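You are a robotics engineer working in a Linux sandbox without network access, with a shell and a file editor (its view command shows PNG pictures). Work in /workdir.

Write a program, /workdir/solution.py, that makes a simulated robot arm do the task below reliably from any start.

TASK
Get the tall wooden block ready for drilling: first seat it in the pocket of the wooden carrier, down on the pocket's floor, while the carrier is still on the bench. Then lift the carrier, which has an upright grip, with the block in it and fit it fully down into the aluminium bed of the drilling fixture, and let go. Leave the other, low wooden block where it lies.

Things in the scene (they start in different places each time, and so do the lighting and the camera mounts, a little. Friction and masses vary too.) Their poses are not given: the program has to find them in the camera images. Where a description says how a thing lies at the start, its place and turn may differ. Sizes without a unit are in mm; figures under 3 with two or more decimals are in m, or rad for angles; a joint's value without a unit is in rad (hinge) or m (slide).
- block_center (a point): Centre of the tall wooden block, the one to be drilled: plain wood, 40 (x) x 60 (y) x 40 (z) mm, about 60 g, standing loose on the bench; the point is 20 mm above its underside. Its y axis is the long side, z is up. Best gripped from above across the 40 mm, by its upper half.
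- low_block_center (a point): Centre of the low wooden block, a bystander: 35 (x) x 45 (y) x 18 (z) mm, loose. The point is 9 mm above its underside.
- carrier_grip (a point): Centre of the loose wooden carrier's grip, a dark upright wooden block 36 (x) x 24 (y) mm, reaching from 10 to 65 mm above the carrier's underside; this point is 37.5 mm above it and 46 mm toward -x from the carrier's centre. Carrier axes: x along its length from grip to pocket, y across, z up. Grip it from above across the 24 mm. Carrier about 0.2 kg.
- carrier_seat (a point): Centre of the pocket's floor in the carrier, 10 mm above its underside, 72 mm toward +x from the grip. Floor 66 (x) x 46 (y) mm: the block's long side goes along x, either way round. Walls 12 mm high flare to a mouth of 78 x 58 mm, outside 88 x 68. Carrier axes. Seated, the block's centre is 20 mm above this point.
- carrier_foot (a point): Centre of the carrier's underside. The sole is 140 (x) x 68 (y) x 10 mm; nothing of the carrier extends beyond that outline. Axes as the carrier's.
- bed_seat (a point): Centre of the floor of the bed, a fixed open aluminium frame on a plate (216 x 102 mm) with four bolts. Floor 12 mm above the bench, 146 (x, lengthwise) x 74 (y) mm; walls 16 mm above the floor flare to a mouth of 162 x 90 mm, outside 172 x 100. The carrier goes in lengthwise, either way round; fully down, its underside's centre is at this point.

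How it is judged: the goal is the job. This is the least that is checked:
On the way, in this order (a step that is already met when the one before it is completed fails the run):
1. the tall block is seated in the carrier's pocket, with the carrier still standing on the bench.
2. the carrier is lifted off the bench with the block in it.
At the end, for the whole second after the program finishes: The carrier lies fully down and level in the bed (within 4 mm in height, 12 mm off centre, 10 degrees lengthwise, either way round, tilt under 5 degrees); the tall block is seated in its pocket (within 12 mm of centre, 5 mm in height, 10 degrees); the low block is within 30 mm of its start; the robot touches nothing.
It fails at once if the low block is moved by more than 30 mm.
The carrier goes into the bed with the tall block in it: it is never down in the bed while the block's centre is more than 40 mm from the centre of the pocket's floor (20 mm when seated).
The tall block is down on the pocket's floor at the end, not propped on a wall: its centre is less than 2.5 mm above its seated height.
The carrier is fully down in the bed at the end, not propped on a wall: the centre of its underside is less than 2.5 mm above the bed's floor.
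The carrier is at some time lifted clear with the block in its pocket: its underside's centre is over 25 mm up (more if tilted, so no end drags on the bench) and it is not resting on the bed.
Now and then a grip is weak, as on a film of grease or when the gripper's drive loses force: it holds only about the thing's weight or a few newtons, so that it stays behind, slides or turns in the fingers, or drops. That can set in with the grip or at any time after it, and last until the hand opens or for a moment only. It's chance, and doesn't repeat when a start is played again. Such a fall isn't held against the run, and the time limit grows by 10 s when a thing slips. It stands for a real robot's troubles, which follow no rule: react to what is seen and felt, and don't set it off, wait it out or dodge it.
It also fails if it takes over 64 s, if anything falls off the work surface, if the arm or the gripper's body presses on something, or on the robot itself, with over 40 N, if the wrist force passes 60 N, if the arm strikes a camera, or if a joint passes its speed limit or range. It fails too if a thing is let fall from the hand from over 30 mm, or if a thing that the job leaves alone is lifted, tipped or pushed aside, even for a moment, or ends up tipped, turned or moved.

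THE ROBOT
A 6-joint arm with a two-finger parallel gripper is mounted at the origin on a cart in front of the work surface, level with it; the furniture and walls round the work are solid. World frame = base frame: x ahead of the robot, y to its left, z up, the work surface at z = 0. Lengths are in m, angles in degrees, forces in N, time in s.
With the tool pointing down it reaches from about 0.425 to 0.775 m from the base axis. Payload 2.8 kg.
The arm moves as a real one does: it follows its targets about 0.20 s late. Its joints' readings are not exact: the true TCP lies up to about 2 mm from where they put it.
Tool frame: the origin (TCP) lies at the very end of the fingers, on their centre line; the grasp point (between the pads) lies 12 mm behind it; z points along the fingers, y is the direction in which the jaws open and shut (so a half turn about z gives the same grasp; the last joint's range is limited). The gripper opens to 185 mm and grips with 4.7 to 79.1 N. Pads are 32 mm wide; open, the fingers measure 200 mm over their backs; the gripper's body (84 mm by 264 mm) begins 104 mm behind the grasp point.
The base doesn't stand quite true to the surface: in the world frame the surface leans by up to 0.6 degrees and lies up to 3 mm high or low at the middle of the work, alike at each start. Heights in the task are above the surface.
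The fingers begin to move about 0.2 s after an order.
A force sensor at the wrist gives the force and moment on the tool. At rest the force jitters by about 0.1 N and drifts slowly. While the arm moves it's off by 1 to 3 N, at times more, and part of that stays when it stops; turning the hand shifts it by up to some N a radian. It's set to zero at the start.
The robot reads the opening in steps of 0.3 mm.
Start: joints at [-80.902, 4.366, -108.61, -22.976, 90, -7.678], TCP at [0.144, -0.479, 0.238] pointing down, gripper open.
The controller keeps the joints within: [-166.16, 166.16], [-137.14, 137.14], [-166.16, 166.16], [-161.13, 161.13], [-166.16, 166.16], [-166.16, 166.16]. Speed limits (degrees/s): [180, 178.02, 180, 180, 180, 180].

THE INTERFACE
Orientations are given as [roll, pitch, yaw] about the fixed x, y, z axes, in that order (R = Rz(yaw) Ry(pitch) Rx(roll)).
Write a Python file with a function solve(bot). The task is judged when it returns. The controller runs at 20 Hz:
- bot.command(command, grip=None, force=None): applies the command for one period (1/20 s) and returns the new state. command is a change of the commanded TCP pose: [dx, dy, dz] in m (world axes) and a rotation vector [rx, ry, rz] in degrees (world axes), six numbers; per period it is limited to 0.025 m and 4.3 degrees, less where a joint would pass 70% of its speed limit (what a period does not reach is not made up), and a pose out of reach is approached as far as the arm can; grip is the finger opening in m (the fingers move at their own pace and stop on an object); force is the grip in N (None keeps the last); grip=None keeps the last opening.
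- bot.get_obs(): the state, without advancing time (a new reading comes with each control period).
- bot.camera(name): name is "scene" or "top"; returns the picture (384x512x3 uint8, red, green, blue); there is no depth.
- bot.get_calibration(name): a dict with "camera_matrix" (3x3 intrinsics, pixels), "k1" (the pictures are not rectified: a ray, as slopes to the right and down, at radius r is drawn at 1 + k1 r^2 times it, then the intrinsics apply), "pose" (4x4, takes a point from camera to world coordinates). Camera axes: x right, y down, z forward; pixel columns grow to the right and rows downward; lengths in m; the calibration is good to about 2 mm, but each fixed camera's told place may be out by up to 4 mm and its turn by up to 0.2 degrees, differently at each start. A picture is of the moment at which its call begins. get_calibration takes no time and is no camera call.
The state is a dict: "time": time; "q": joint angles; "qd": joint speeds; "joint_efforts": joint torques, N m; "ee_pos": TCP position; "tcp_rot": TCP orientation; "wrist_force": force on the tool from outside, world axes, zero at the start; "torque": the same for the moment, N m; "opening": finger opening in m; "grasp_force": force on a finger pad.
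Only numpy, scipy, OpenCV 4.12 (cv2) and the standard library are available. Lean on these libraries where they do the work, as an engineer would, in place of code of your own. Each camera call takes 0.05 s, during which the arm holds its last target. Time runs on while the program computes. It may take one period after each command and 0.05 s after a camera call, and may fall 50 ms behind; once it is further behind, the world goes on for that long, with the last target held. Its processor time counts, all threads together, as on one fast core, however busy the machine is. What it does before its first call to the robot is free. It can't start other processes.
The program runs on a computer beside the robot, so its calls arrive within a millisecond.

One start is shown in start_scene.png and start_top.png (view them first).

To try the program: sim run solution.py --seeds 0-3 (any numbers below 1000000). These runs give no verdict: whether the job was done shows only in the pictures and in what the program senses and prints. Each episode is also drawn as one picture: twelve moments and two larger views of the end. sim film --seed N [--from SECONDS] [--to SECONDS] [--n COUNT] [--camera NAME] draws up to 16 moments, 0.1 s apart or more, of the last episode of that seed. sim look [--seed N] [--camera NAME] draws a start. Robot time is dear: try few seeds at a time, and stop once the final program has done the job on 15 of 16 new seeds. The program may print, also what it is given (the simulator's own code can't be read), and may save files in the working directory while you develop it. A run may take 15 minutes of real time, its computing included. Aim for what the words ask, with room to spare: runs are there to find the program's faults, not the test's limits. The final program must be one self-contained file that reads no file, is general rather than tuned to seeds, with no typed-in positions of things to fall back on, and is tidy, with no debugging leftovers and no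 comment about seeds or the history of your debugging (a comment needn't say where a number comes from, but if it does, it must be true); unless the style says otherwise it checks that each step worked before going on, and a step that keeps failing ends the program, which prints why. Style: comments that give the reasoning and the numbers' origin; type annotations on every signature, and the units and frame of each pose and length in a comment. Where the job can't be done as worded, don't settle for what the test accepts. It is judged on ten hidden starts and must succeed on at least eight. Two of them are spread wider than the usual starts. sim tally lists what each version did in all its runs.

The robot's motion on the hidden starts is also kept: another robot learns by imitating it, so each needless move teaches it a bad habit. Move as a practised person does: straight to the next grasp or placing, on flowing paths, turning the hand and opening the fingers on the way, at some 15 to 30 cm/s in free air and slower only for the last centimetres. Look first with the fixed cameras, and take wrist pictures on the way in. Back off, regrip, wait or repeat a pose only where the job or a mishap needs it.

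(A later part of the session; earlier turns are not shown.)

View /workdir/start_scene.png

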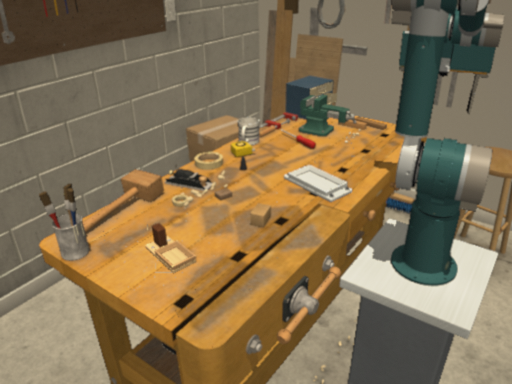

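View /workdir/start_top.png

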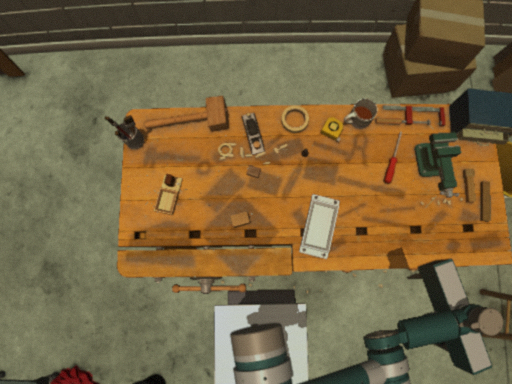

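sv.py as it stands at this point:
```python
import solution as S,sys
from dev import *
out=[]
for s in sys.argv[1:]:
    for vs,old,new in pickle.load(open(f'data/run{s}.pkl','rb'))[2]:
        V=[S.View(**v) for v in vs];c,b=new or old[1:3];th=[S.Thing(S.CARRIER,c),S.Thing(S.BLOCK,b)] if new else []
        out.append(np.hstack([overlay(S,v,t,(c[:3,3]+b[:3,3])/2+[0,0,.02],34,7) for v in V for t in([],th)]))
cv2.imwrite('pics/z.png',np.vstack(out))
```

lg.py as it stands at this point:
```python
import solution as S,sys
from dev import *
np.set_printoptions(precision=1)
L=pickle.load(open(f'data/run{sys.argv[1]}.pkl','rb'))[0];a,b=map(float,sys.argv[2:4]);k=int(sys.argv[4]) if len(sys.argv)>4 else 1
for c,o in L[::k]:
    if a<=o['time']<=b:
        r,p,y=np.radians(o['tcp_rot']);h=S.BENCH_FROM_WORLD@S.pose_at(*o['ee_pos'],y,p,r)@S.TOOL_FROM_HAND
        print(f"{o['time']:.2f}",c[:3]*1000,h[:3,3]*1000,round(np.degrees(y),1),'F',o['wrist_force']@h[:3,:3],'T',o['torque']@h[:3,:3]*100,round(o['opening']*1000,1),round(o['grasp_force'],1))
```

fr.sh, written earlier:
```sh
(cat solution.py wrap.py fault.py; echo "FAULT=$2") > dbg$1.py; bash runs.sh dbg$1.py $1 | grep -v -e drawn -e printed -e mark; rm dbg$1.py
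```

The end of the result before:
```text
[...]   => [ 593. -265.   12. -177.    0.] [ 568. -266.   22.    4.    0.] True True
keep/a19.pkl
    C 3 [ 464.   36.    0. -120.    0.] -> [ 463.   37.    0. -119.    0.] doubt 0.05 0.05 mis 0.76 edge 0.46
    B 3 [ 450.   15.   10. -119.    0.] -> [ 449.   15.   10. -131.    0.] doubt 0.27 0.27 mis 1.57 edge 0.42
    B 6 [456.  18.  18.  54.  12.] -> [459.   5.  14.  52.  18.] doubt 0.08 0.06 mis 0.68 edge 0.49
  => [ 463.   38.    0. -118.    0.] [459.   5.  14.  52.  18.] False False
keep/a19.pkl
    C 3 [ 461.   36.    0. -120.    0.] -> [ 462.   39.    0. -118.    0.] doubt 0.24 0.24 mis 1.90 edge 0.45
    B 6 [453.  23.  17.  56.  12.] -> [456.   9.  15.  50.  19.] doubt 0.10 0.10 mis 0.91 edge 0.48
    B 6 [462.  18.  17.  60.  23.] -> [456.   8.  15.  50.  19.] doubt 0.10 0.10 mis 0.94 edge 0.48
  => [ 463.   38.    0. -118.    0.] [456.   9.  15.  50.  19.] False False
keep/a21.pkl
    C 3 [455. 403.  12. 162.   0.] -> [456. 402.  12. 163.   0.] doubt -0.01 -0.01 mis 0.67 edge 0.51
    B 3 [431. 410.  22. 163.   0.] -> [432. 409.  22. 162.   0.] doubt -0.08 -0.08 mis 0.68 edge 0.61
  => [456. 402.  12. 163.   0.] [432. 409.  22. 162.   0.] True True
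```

```bash
cd /workdir; bash fr.sh 17 "('block',.045,.006,5)"; bash fr.sh 19 "('carrier',.3,.002,2)"; bash fr.sh 20 "('carrier',.09,.006,6)";  bash fr.sh 21 "('carrier',.35,-.00003,999)"; bash fr.sh 22 "('carrier',.3,.0003,1)"; bash fr.sh 23 "('block',.075,.006,5)"; python3 sv.py 19 20 21 22 23
```

View /workdir/pics/z.png

```text
seed 17: ran (28.8 s, 0.95 s of it while the program computed)
  peaks (forces smoothed over 0.04 s; joint_speed as a share of its limit): {'wrist_N': 25.59, 'joint_speed': 0.55}
     FAULT ('block', 0.045, 0.006, 5) 6.99
    8.2 s: the thing slid out of the fingers
     survey ('carrier', [561.0, -343.0, 0.0, 34.0, 0.0], 'in bed', [85.0, -629.0, -12.0, 29.0, 0.0], 'block', [580.0, -333.0, 10.0, 34.0, 0.0], 'in pocket', [-4.0, -3.0, 0.0, 0.0, 0.0])
    16.5 s: the carrier swung down in the fingers
     survey ('carrier', [556.0, -331.0, 0.0, 33.0, 0.0], 'in bed', [82.0, -617.0, -12.0, 28.0, 0.0], 'block', [577.0, -321.0, 10.0, 33.0, 0.0], 'in pocket', [-3.0, -3.0, 0.0, -0.0, 0.0])
     settle True t 26.2-26.4 gap 1.1->-0.0 shift [0. 0.] xy err [-0.4  1. ] moments [0.022 0.007]
    done: the block is seated in the carrier, and the carrier is down in the bed
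seed 19: ran (32.24 s, 3.24 s of it while the program computed)
  peaks (forces smoothed over 0.04 s; joint_speed as a share of its limit): {'wrist_N': 9.11, 'joint_speed': 0.6}
     settle True t 7.4-7.5 gap 2.4->-0.0 shift [0. 0.] xy err [-0.2  0.5] moments 
     FAULT ('carrier', 0.3, 0.002, 2) 10.62
    11.7 s: the thing slid out of the fingers
     survey ('carrier', [462.0, 38.0, 0.0, -119.0, 0.0], 'in bed', [51.0, 165.0, -12.0, -121.0, 0.0], 'block', [461.0, 5.0, 13.0, 58.0, 16.0], 'in pocket', [3.0, 15.0, 3.0, 177.0, 16.0])
     settle False t 19.4-19.9 gap 1.1->-2.1 shift [0. 0.] xy err [ 2.  -0.7] moments [0.126 0.011]
    20.2 s: the block was not felt to reach the floor
     survey ('carrier', [462.0, 38.0, 0.0, -119.0, 0.0], 'in bed', [51.0, 164.0, -12.0, -121.0, 0.0], 'block', [450.0, 15.0, 10.0, 60.0, 0.0], 'in pocket', [-1.0, 0.0, 0.0, 179.0, 0.0])
     settle True t 29.5-29.8 gap 1.5->-0.8 shift [0. 0.] xy err [-0.1  0.1] moments [0.124 0.017]
    done: the block is seated in the carrier, and the carrier is down in the bed
seed 20: ran (21.41 s, 1.26 s of it while the program computed)
  peaks (forces smoothed over 0.04 s; joint_speed as a share of its limit): {'wrist_N': 24.31, 'joint_speed': 0.5}
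     settle True t 7.0-7.1 gap 1.6->0.0 shift [0. 0.] xy err [-0.4 -0.2] moments 
     FAULT ('carrier', 0.09, 0.006, 6) 10.32
    11.5 s: the thing slid out of the fingers
     survey ('carrier', [515.0, -211.0, 12.0, 22.0, 0.0], 'in bed', [-4.0, -1.0, 0.0, -0.0, 0.0], 'block', [532.0, -192.0, 27.0, 21.0, 22.0], 'in pocket', [-4.0, 11.0, 5.0, -1.0, 22.0])
     settle True t 18.8-19.0 gap 1.9->-0.6 shift [0. 0.] xy err [-0.   0.1] moments [0.129 0.107]
    done: the block is seated in the carrier, and the carrier is down in the bed
seed 21: ran (32.72 s, 0.88 s of it while the program computed)
  peaks (forces smoothed over 0.04 s; joint_speed as a share of its limit): {'wrist_N': 9.48, 'joint_speed': 0.26}
     settle True t 6.7-6.8 gap 1.4->-0.0 shift [0. 0.] xy err [-0.5 -0.2] moments 
    9.3 s: the thing slid out of the fingers
     survey ('carrier', [579.0, -289.0, 0.0, 162.0, 0.0], 'in bed', [327.0, -619.0, -12.0, 180.0, 0.0], 'block', [554.0, -281.0, 10.0, 161.0, 0.0], 'in pocket', [-0.0, 0.0, 0.0, -1.0, 0.0])
     FAULT ('carrier', 0.35, -3e-05, 999) 16.96
    20.9 s: the load met something on the way
     survey ('carrier', [506.0, 197.0, 0.0, 162.0, 0.0], 'in bed', [110.0, -178.0, -12.0, 180.0, 0.0], 'block', [482.0, 200.0, 10.0, 162.0, 0.0], 'in pocket', [-2.0, 4.0, 0.0, 0.0, 0.0])
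     settle True t 28.9-30.3 gap 6.7->2.0 shift [ 7.  -2.4] xy err [2.7 0.2] moments [0.128 0.021]
    done: the block is seated in the carrier, and the carrier is down in the bed
seed 22: ran (15.95 s, 0.3 s of it while the program computed)
  peaks (forces smoothed over 0.04 s; joint_speed as a share of its limit): {'wrist_N': 7.11, 'joint_speed': 0.28}
     settle True t 7.2-7.3 gap 2.3->-0.1 shift [0. 0.] xy err [-0.1  0.3] moments 
     FAULT ('carrier', 0.3, 0.0003, 1) 11.25
     settle True t 13.2-13.5 gap 3.0->0.0 shift [0. 0.] xy err [0.  0.1] moments [0.122 0.018]
    done: the block is seated in the carrier, and the carrier is down in the bed
seed 23: ran (21.28 s, 2.33 s of it while the program computed)
  peaks (forces smoothed over 0.04 s; joint_speed as a share of its limit): {'wrist_N': 6.0, 'joint_speed': 0.22}
     FAULT ('block', 0.075, 0.006, 5) 6.36
    7.6 s: the thing slid out of the fingers
     survey ('carrier', [621.0, -239.0, 0.0, -111.0, 0.0], 'in bed', [226.0, -530.0, -12.0, -98.0, 0.0], 'block', [615.0, -260.0, 10.0, -109.0, 0.0], 'in pocket', [-4.0, 3.0, 0.0, 1.0, 0.0])
     settle True t 18.7-18.8 gap 4.2->1.9 shift [ 0.4 -0.1] xy err [-0.1  1. ] moments [0.08  0.014]
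    done: the block is seated in the carrier, and the carrier is down in the bed
```

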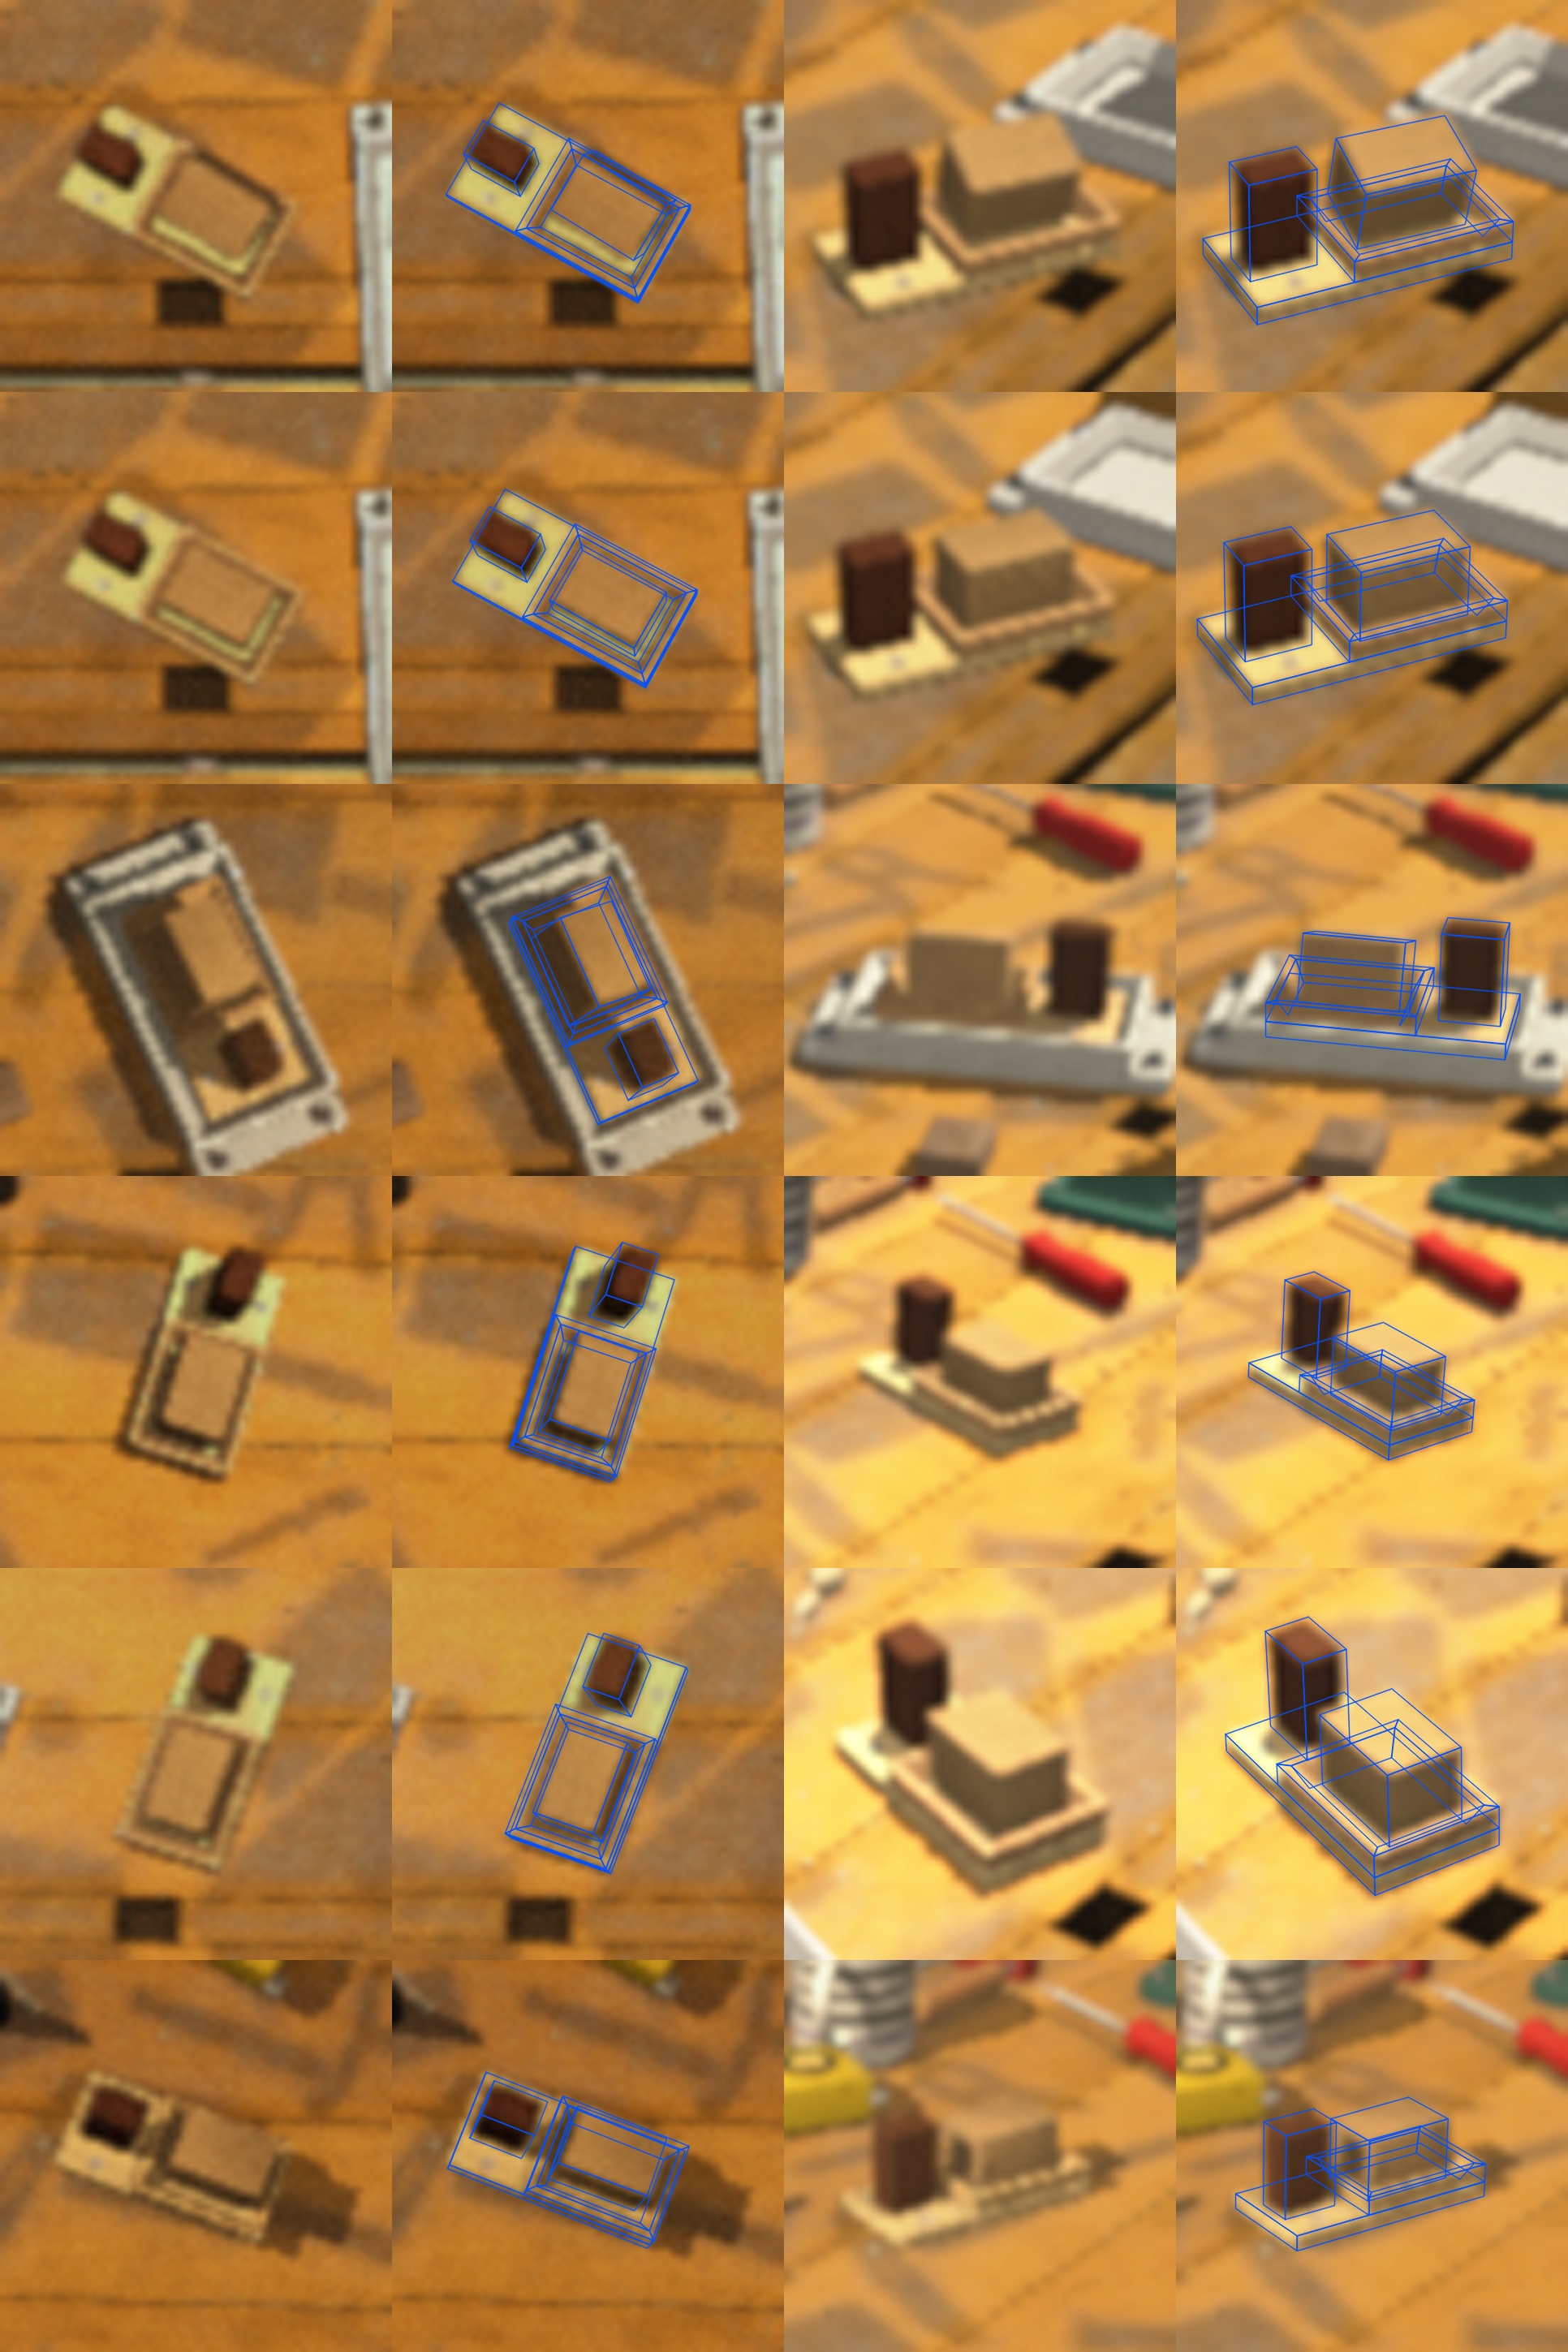

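```bash
cd /workdir; python3 lg.py 17 13.8 16.6 2; echo; python3 lg.py 21 16.9 21.0 2;echo; python3 lg.py 21 25.4 26.4 2;echo; python3 lg.py 21 28.5 30.8 2; echo; python3 lg.py 23 18.5 19.2
```

```text
13.89 [0.  0.  8.7] [ 519.6 -367.1   33.8] 34.0 F [-2.2 -1.1 -4.6] T [ 0.3 -8.6 -6.4] 24.0 36.0
13.99 [-0.2  0.9  8.7] [ 518.4 -366.    45.4] 34.0 F [-1.1 -0.4 -4.4] T [ 12.8 -13.1  -7.1] 24.0 36.0
14.09 [-0.7  3.2  7.3] [ 519.2 -366.1   62. ] 34.0 F [-2.1 -1.9 -3.2] T [-2.8  0.8 -7.8] 24.0 36.0
14.19 [0. 0. 0.] [ 519.2 -364.1   78.7] 34.0 F [-2.5 -2.  -2.7] T [-2.5  3.2 -7.5] 24.0 36.0
14.29 [0. 0. 0.] [ 519.4 -360.6   92.6] 33.8 F [-1.7 -0.1 -1.4] T [ 7.8 -4.  -6.7] 24.0 36.0
14.39 [0. 0. 0.] [ 519.5 -358.6   99.2] 33.7 F [-2.2 -0.9 -1.8] T [ 6.9 -2.8 -7.2] 24.0 36.0
14.49 [-0.   0.  -0.3] [ 519.1 -357.6  100.7] 33.6 F [-2.1 -1.2 -2.9] T [ 6.1 -1.2 -6.5] 24.0 36.0
14.59 [-0.   0.  -3.1] [ 519.  -357.4  101. ] 33.5 F [-2.3 -1.3 -2.7] T [ 4.7 -0.9 -6.4] 24.0 36.0
14.69 [-0.   0.1 -6.7] [ 519.1 -357.5  101.1] 33.5 F [-2.7 -0.  -4. ] T [24.8  6.4 -4.6] 24.0 36.0
14.79 [-0.   0.  -5.8] [ 521.4 -359.5   99. ] 33.5 F [-2.5 -1.7 -1. ] T [-2.6 -2.5 -7.2] 24.0 36.0
14.89 [-0.   0.  -2.8] [ 520.5 -358.8   86.8] 33.5 F [-1.9 -1.3 -2.9] T [ 3.   0.5 -7.1] 24.0 36.0
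14.99 [-0.   0.  -1.7] [ 518.9 -357.5   74. ] 33.5 F [-3.  -1.4 -4. ] T [ 7.7  1.7 -5.9] 24.0 36.0
15.09 [-0.   0.  -1.7] [ 518.7 -357.3   66.9] 33.5 F [-2.2 -1.6 -3.2] T [ 4.8  0.9 -6.6] 24.0 36.0
15.19 [-0.   0.  -1.7] [ 519.4 -357.5   63.1] 33.5 F [-2.3 -1.1 -2.8] T [ 3.6  2.6 -5.3] 24.0 36.0
15.29 [-0.   0.  -1.7] [ 519.7 -357.6   59.8] 33.5 F [-2.5 -1.2 -2.7] T [ 4.1 -1.2 -6.9] 24.0 36.0
15.39 [-0.   0.  -1.7] [ 519.7 -357.6   56.2] 33.5 F [-2.3 -1.4 -3. ] T [ 5.7 -0.4 -6.7] 24.0 36.0
15.49 [-0.   0.  -1.7] [ 519.6 -357.5   52.5] 33.5 F [-2.1 -1.2 -2.8] T [ 5.2 -0.4 -5.6] 24.0 36.0
15.59 [-0.   0.  -1.7] [ 519.6 -357.5   48.9] 33.5 F [-2.2 -1.1 -2.8] T [ 4.8  0.2 -5.8] 24.0 36.0
15.69 [-0.   0.  -1.7] [ 519.6 -357.5   45.4] 33.5 F [-2.4 -1.3 -2.8] T [ 4.6  0.9 -7. ] 24.0 36.0
15.79 [-0.   0.  -1.7] [ 519.5 -357.5   41.8] 33.5 F [-2.1 -1.4 -2.6] T [ 4.6 -0.1 -6.2] 24.0 36.0
15.89 [-0.   0.  -1.5] [ 519.6 -357.6   38.4] 33.5 F [-3.7  0.4  2.2] T [ 28.9 -21.6   0.9] 24.0 36.0
15.99 [ 0.4 -0.7 -0. ] [ 520.3 -358.2   36.7] 33.5 F [-4.5 -1.5  4.7] T [ -0.1 -17.2  -7.9] 24.0 36.0
16.09 [-0.6 -0.4 -1.8] [ 520.2 -358.1   36.5] 33.5 F [-4.1 -2.1  4.9] T [-18.6 -32.2 -13.8] 24.0 36.0
16.19 [-0.6 -0.4 -1.8] [ 520.2 -358.1   36.5] 33.5 F [-4.5 -1.9  6.2] T [-11.4 -25.3 -14.3] 24.0 36.0
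16.29 [0. 0. 0.] [ 519.7 -357.7   34.8] 33.5 F [-4.1 -3.   4. ] T [-40.2 -36.5 -24.3] 24.0 36.0
16.39 [0. 0. 0.] [ 519.4 -357.4   34.4] 33.5 F [-1.6 -3.4  4.4] T [-54.9 -87.1 -31.8] 24.0 36.0
16.49 [0. 0. 0.] [ 518.5 -357.2   33.8] 33.6 F [-2.  -1.3 -0.2] T [ 6.5 -9.3 -6.7] 35.6 0.0
16.59 [ 0.  -0.   0.3] [ 517.7 -357.5   33.3] 33.6 F [-2.3 -1.   0.1] T [ 4.4 -9.8 -7. ] 46.2 0.0

16.96 [-2.5 13.8  0.1] [560.   50.9 108.5] -17.6 F [-0.8 -0.1 -3.1] T [  1.6 -13.8   1.6] 24.0 35.9
17.06 [-2.5 13.8  0.1] [555.1  78.3 108.5] -17.6 F [-0.8  0.5 -1.8] T [  1.9 -13.3   0.6] 24.0 35.8
17.16 [-2.5 13.8  0.1] [550.  105.8 108.4] -17.6 F [ 1.1  0.6 -1.6] T [  2.1 -16.6   0.6] 24.0 35.8
17.26 [-2.5 13.8  0.1] [544.1 133.2 108.2] -17.6 F [-0.1 -0.2 -2.3] T [  1.5 -16.3   1.1] 24.0 35.8
17.36 [-2.5 13.8  0.1] [538.6 160.6 109.1] -17.6 F [-2.   0.3 -2. ] T [0.4 5.6 2.1] 24.0 0.3
17.46 [-2.5 13.8  0.1] [534.3 188.  110.3] -17.6 F [ 7.1 -6.3  1.6] T [-144.  -160.5   20.8] 24.0 7.7
17.56 [  2.3 -14.8  -0.1] [529.8 213.9 110.6] -17.5 F [-1.3  3.9 -0.7] T [44.   7.4  1.1] 24.0 0.4
17.66 [ 1.2 -8.2 -0.1] [528.8 219.5 110.5] -17.3 F [-3.1  3.2 -1.5] T [37.6 19.3 -1.4] 24.0 1.2
17.76 [ 0.3 -0.4 -0. ] [530.7 207.2 108.6] -17.4 F [-0.4 -0.5 -1.8] T [ 7.5  0.1 -1.3] 24.0 2.2
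17.86 [ 0.5 -0.7 -0. ] [531.9 195.2 107.4] -17.7 F [-0.8 -0.5 -2. ] T [-3.5 -2.5 -0.1] 24.0 1.8
17.96 [ 0.1 -0.1 -0. ] [533.6 189.5 107.9] -17.8 F [-0.7 -0.5 -2.2] T [-3.9 -5.4  0.9] 24.0 1.7
18.06 [-0.   0.  -1.2] [534.7 187.3 108.4] -17.8 F [-0.7  0.2 -1.8] T [ 1.1 -3.2  0.6] 24.0 1.2
18.16 [-0.   0.  -4.8] [535.6 186.8 108.9] -17.7 F [-1.1  0.  -1.9] T [-0.1 -3.2  1.5] 24.0 0.9
18.26 [-0.   0.1 -7.1] [537.1 186.8 108. ] -17.7 F [ 0.2 -0.1  1.7] T [-10.3 -26.9   4.2] 24.0 1.7
18.36 [0.2 0.3 5.4] [536.4 186.5  99.9] -17.7 F [-0.3  0.6 -2.5] T [  8.1 -21.4  -0.5] 24.0 1.0
18.46 [ 4.9 -1.6 -1.8] [534.  186.   97.1] -17.7 F [-0.4  0.2 -2. ] T [  3.7 -11.4  -0.9] 24.0 1.3
18.56 [ 3.9 -1.2 -1.8] [534.4 185.5  99.1] -17.7 F [-1.8  0.2 -2.3] T [ 1.3 11.4  2.4] 24.0 1.0
18.66 [ 3.3 -1.  -1.8] [542.6 184.3 103.9] -17.7 F [-1.5  0.5  1.8] T [ 1.1 -1.   0.8] 24.0 0.0
18.76 [ 2.9 -0.9 -1.8] [550.4 182.2 103. ] -17.7 F [-0.4  0.1  0.3] T [ 1.7 -3.9  0.7] 24.0 0.0
18.86 [ 2.5 -0.8 -1.8] [556.2 179.7  98.3] -17.7 F [-0.7  0.1 -0.4] T [-0.2 -3.4  1.4] 24.0 0.0
18.96 [ 2.3 -0.7 -1.8] [561.3 177.6  93.8] -17.7 F [-0.8  0.5 -0.1] T [ 1.6 -3.3  1.5] 24.0 0.0
19.06 [ 2.1 -0.6 -1.8] [565.8 175.8  89.7] -17.7 F [-0.3  0.1  0.4] T [ 1.  -4.7  0.8] 24.0 0.0
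19.16 [ 1.9 -0.6 -1.8] [570.3 174.3  86. ] -17.7 F [-1.1  0.3 -0.2] T [-0.5 -4.6  0.8] 24.0 0.0
19.26 [ 1.7 -0.5 -1.8] [575. 173.  83.] -17.7 F [-0.3  0.5 -0. ] T [ 1.2 -3.3  1.2] 24.0 0.0
19.36 [ 1.6 -0.5 -1.8] [579.2 171.8  79.7] -17.7 F [-1.   0.3  0.6] T [ 1.1 -1.8  0.9] 24.0 0.0
19.46 [ 1.5 -0.5 -1.8] [582.9 170.7  76.3] -17.7 F [-0.6  0.1 -0.3] T [ 0.4 -2.8  1.8] 24.0 0.0
19.56 [ 1.4 -0.4 -1.8] [586.4 169.7  72.9] -17.7 F [-0.8  0.1 -0.1] T [-0.4 -2.6  1.7] 24.0 0.0
19.66 [ 1.3 -0.4 -1.8] [589.5 168.7  69.5] -17.7 F [-0.7 -0.2  0.4] T [ 1.  -2.4  1.6] 24.0 0.0
19.76 [ 1.2 -0.4 -1.8] [592.4 167.9  66. ] -17.7 F [-0.3 -0.  -0.1] T [ 0.1 -3.1  1.2] 24.0 0.0
19.86 [ 1.1 -0.3 -1.8] [595.  167.   62.5] -17.7 F [-0.4 -0.1 -0.1] T [ 1.7 -3.5  1. ] 24.0 0.0
19.96 [ 1.  -0.3 -1.8] [597.5 166.2  59. ] -17.7 F [-0.6  0.1  0.2] T [ 0.4 -3.1  0.5] 24.0 0.0
20.06 [ 1.  -0.3 -1.8] [599.8 165.5  55.5] -17.7 F [-0.8  0.1  0.2] T [ 1.4 -3.2  2.3] 24.0 0.0
20.16 [ 0.9 -0.3 -1.8] [601.9 164.8  52. ] -17.7 F [-0.6 -0.2  0.3] T [ 2.3 -1.9  1.6] 24.0 0.0
20.26 [ 0.8 -0.3 -1.8] [603.8 164.2  48.5] -17.7 F [-0.9 -0.4  0.3] T [ 0.1 -2.8  1.9] 24.0 0.0
20.36 [ 0.8 -0.2 -1.8] [605.7 163.6  45.1] -17.7 F [-0.7  0.2  0.4] T [ 0.4 -3.2  1.4] 24.0 0.0
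20.46 [ 0.7 -0.2 -1.8] [607.3 163.1  41.5] -17.7 F [-0.9  0.2  0.3] T [ 0.8 -3.4  2.7] 24.0 0.0
20.56 [ 0.6 -0.2 -1.8] [608.9 162.6  38. ] -17.7 F [-0.5 -0.1 -0. ] T [ 0.4 -2.7  0.3] 24.0 0.0
20.66 [0. 0. 0.] [610.  162.1  34.7] -17.7 F [-0.7 -0.2 -1.2] T [ 0.1 -2.8  1.5] 24.0 0.0
20.76 [0. 0. 0.] [611.3 161.9  35. ] -17.7 F [-0.6  0.1 -0. ] T [ 1.7 -2.8  1.5] 24.0 0.0
20.86 [0. 0. 0.] [612.3 161.9  35.8] -17.7 F [-0.7  0.2  0.3] T [ 1.  -2.6  1.2] 35.6 0.0
20.96 [ 0.  -0.   0.3] [611.9 161.8  35.4] -17.7 F [-0.7  0.2 -0.1] T [ 0.5 -2.8  2. ] 46.2 0.0

25.48 [ 2.7 11.2 -1.7] [525.7  97.9  90.4] -26.6 F [-0.1 -0.7  0.7] T [ 2.9 -3.   2. ] 48.0 0.0
25.57 [ 2.   8.3 -1.6] [532.8 122.9  87.1] -24.0 F [-0.3  0.8  0.9] T [ 5.3 -2.5  1.1] 48.0 0.0
25.68 [ 1.2  4.9 -3.8] [538.1 144.8  83.4] -21.8 F [-1.1  0.4 -0.6] T [ 8.1 -0.2  2.2] 48.0 0.0
25.77 [ 0.5  2.  -6.9] [542.2 161.8  78.9] -20.1 F [-0.6  1.   0.4] T [ 9.5 -2.8  1.9] 48.0 0.0
25.88 [ 0.1  0.4 -6.5] [544.6 172.6  70.1] -19.0 F [-0.8  1.1  0.9] T [10.2 -4.7  2. ] 48.0 0.0
25.98 [-0.   0.  -4.3] [545.8 178.3  58.2] -18.5 F [-1.4  1.4 -0.2] T [4.6 0.2 3.5] 48.0 0.0
26.07 [-0.   0.  -2.3] [547.5 180.9  47.6] -18.2 F [-1.2  0.5  0.3] T [ 2.8 -1.4  0.6] 48.0 0.0
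26.18 [-0.   0.  -0.6] [549.4 182.   39.9] -18.1 F [-0.7 -0.1  0.1] T [ 3.7 -5.9  3.5] 48.0 0.0
26.27 [0. 0. 0.] [549.1 182.2  34.1] -18.1 F [-1.4 -0.1 -0.4] T [ 1.3 -1.2  1.2] 48.0 0.0
26.38 [0. 0. 0.] [548.9 182.2  31.5] -18.0 F [-1.   0.1  0. ] T [ 1.2 -1.9  2.3] 48.0 0.0

28.52 [-0.   0.  -1.7] [498.8 385.4  62.9] -17.6 F [-1.2  0.2 -3.4] T [  3.  -11.3   3.1] 24.0 36.0
28.62 [-0.   0.  -1.7] [498.4 385.5  57.5] -17.6 F [-1.2  0.2 -3.1] T [  1.4 -11.    1.3] 24.0 36.0
28.73 [-0.   0.  -1.7] [498.4 385.8  53.8] -17.7 F [-0.9 -0.1 -2.5] T [  0.8 -13.2   2.2] 24.0 36.0
28.82 [-0.   0.  -1.4] [498.3 385.9  50.3] -17.7 F [-1.   0.4 -2.7] T [  1.1 -11.7   1.4] 24.0 36.0
28.93 [ 0.4 -0.2  4.2] [499.1 386.3  48. ] -17.6 F [ 1.2 -1.3  5.6] T [-35.   19.1  16.1] 24.0 36.0
29.02 [ 0.4 -0.1 -0. ] [499.1 386.3  46.8] -17.7 F [ 1.3 -0.   5.3] T [ 3.6 22.1 -0.4] 24.0 36.0
29.12 [ 0.4 -0.1 -0. ] [499.1 386.3  46.8] -17.7 F [1.1 0.1 5.4] T [ 1.8 22.3 -0.4] 24.0 36.0
29.23 [ 0.4 -0.1 -0. ] [499.1 386.4  46.8] -17.6 F [1.  0.1 5.4] T [ 1.2 23.9  0.8] 24.0 36.0
29.32 [ 0.4 -0.1 -0. ] [499.1 386.3  46.8] -17.6 F [1.2 0.  5.4] T [ 2.2 23.6  2. ] 24.0 36.0
29.43 [ 0.4 -0.1 -0. ] [499.1 386.4  46.8] -17.7 F [ 0.8 -0.4  5.3] T [-2.5 28.5  1.6] 24.0 36.0
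29.52 [ 0.4 -0.1 -0. ] [499.3 386.5  46.6] -17.6 F [-0.5 -0.8  5.5] T [-17.   65.1   6.9] 24.0 36.0
29.62 [ 0.4 -0.1 -0. ] [499.4 386.6  46.3] -17.5 F [-1.  -1.   5.4] T [-25.9  76.7  12. ] 24.0 36.0
29.73 [ 0.3 -0.3 -0.1] [499.6 386.7  46. ] -17.5 F [-2.2  0.2  4.3] T [  9.  109.1   0.6] 24.0 36.0
29.82 [ 0.4 -0.1 -0.1] [500.4 386.4  45.7] -17.5 F [-6.4 -0.1  4.4] T [  2.1 201.4  -1.2] 24.0 36.0
29.93 [-0.   0.  -0.1] [500.6 386.2  45.1] -17.5 F [-9.4  0.2  4.2] T [ 14.5 277.4  -6.1] 24.0 36.0
30.02 [-0.   0.  -0.1] [500.8 386.1  44.7] -17.5 F [-9.8  0.5  4.3] T [ 11.9 287.9 -10. ] 24.0 36.0
30.12 [-0.   0.  -0.1] [500.9 386.   44.5] -17.5 F [-9.7  0.6  4.2] T [ 21.4 281.5 -17.2] 24.0 36.0
30.23 [-0.   0.  -0.1] [500.9 386.   44.3] -17.5 F [-8.7  1.2  3.9] T [ 34.4 252.  -17.1] 24.0 36.0
30.32 [0. 0. 0.] [501.  385.9  44.2] -17.5 F [-8.3  1.5  4.2] T [ 46.5 248.8 -24.1] 24.0 36.0
30.43 [0. 0. 0.] [501.1 385.9  44.1] -17.5 F [-8.1  1.9  4.5] T [ 55.5 244.6 -25.4] 24.0 36.0
30.52 [0. 0. 0.] [501.7 384.9  43.9] -17.5 F [-1.2  0.1  0.4] T [3.4 0.3 2.3] 28.1 0.0
30.62 [0. 0. 0.] [503.  383.9  44.1] -17.6 F [-1.1 -0.1  0.2] T [-0.3 -3.7  1.8] 43.1 0.0
30.73 [ 0.  -0.   1.3] [503.9 383.4  44.5] -17.6 F [-1.  -0.2  0.1] T [-0.  -3.7  0.8] 47.4 0.0

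18.53 [-0.   0.  -1.7] [474.4 339.   54.4] -12.9 F [-3.3  2.1 -2.1] T [-0.1  4.8 13.7] 24.0 35.9
18.58 [-0.   0.  -1.6] [474.4 339.1  52.6] -12.9 F [-3.3  2.1 -2.1] T [ 0.4  4.3 13. ] 24.0 35.9
18.63 [-0.   0.  -1.4] [474.4 339.   50.8] -12.9 F [-3.2  2.  -2.2] T [ 0.3  4.8 12.9] 24.0 35.9
18.68 [-0.  0. -1.] [474.3 339.   48.9] -12.9 F [-3.7  2.1 -1.9] T [ 0.7  4.2 13.6] 24.0 35.9
18.73 [-0.   0.  -0.6] [474.8 339.2  47.8] -12.9 F [-0.1  1.6  1.9] T [-12.3 -87.7   7.8] 24.0 35.9
18.78 [ 0.4 -0.1  2.4] [475.3 339.5  46.9] -12.9 F [-1.9  3.9 -0.1] T [ 36.1 -44.2  11. ] 24.0 35.8
18.83 [-0.   0.  -0.4] [475.1 339.1  45.5] -12.9 F [ 2.2  2.4 -1.2] T [  10.8 -167.1   -5.4] 24.0 35.9
18.88 [0. 0. 0.] [475.1 339.   45. ] -12.9 F [ 2.6  2.1 -1. ] T [   1.6 -162.4   -4.7] 24.0 35.9
18.93 [0. 0. 0.] [475.1 338.9  44.9] -12.9 F [ 2.1  1.8 -0.9] T [  -9.  -149.9   -2.3] 24.0 35.9
18.98 [0. 0. 0.] [475.1 339.   44.9] -12.9 F [ 2.2  1.7 -1. ] T [  -8.9 -150.    -2.7] 24.0 35.9
19.03 [0. 0. 0.] [475.1 338.9  44.9] -12.9 F [ 1.8  1.7 -1. ] T [  -9.6 -149.9   -2.9] 24.0 35.9
19.08 [0. 0. 0.] [474.8 339.   44.8] -12.9 F [-3.1  1.7  0.5] T [-5.3 -7.6 12.9] 28.1 0.0
19.13 [0. 0. 0.] [474.7 339.   44.7] -12.9 F [-3.1  1.8  0.3] T [-2.1 -5.2 14. ] 35.6 0.0
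19.18 [0. 0. 0.] [474.6 338.9  44.6] -12.9 F [-3.3  1.8  0.2] T [-0.5 -4.5 12.3] 43.1 0.0
```

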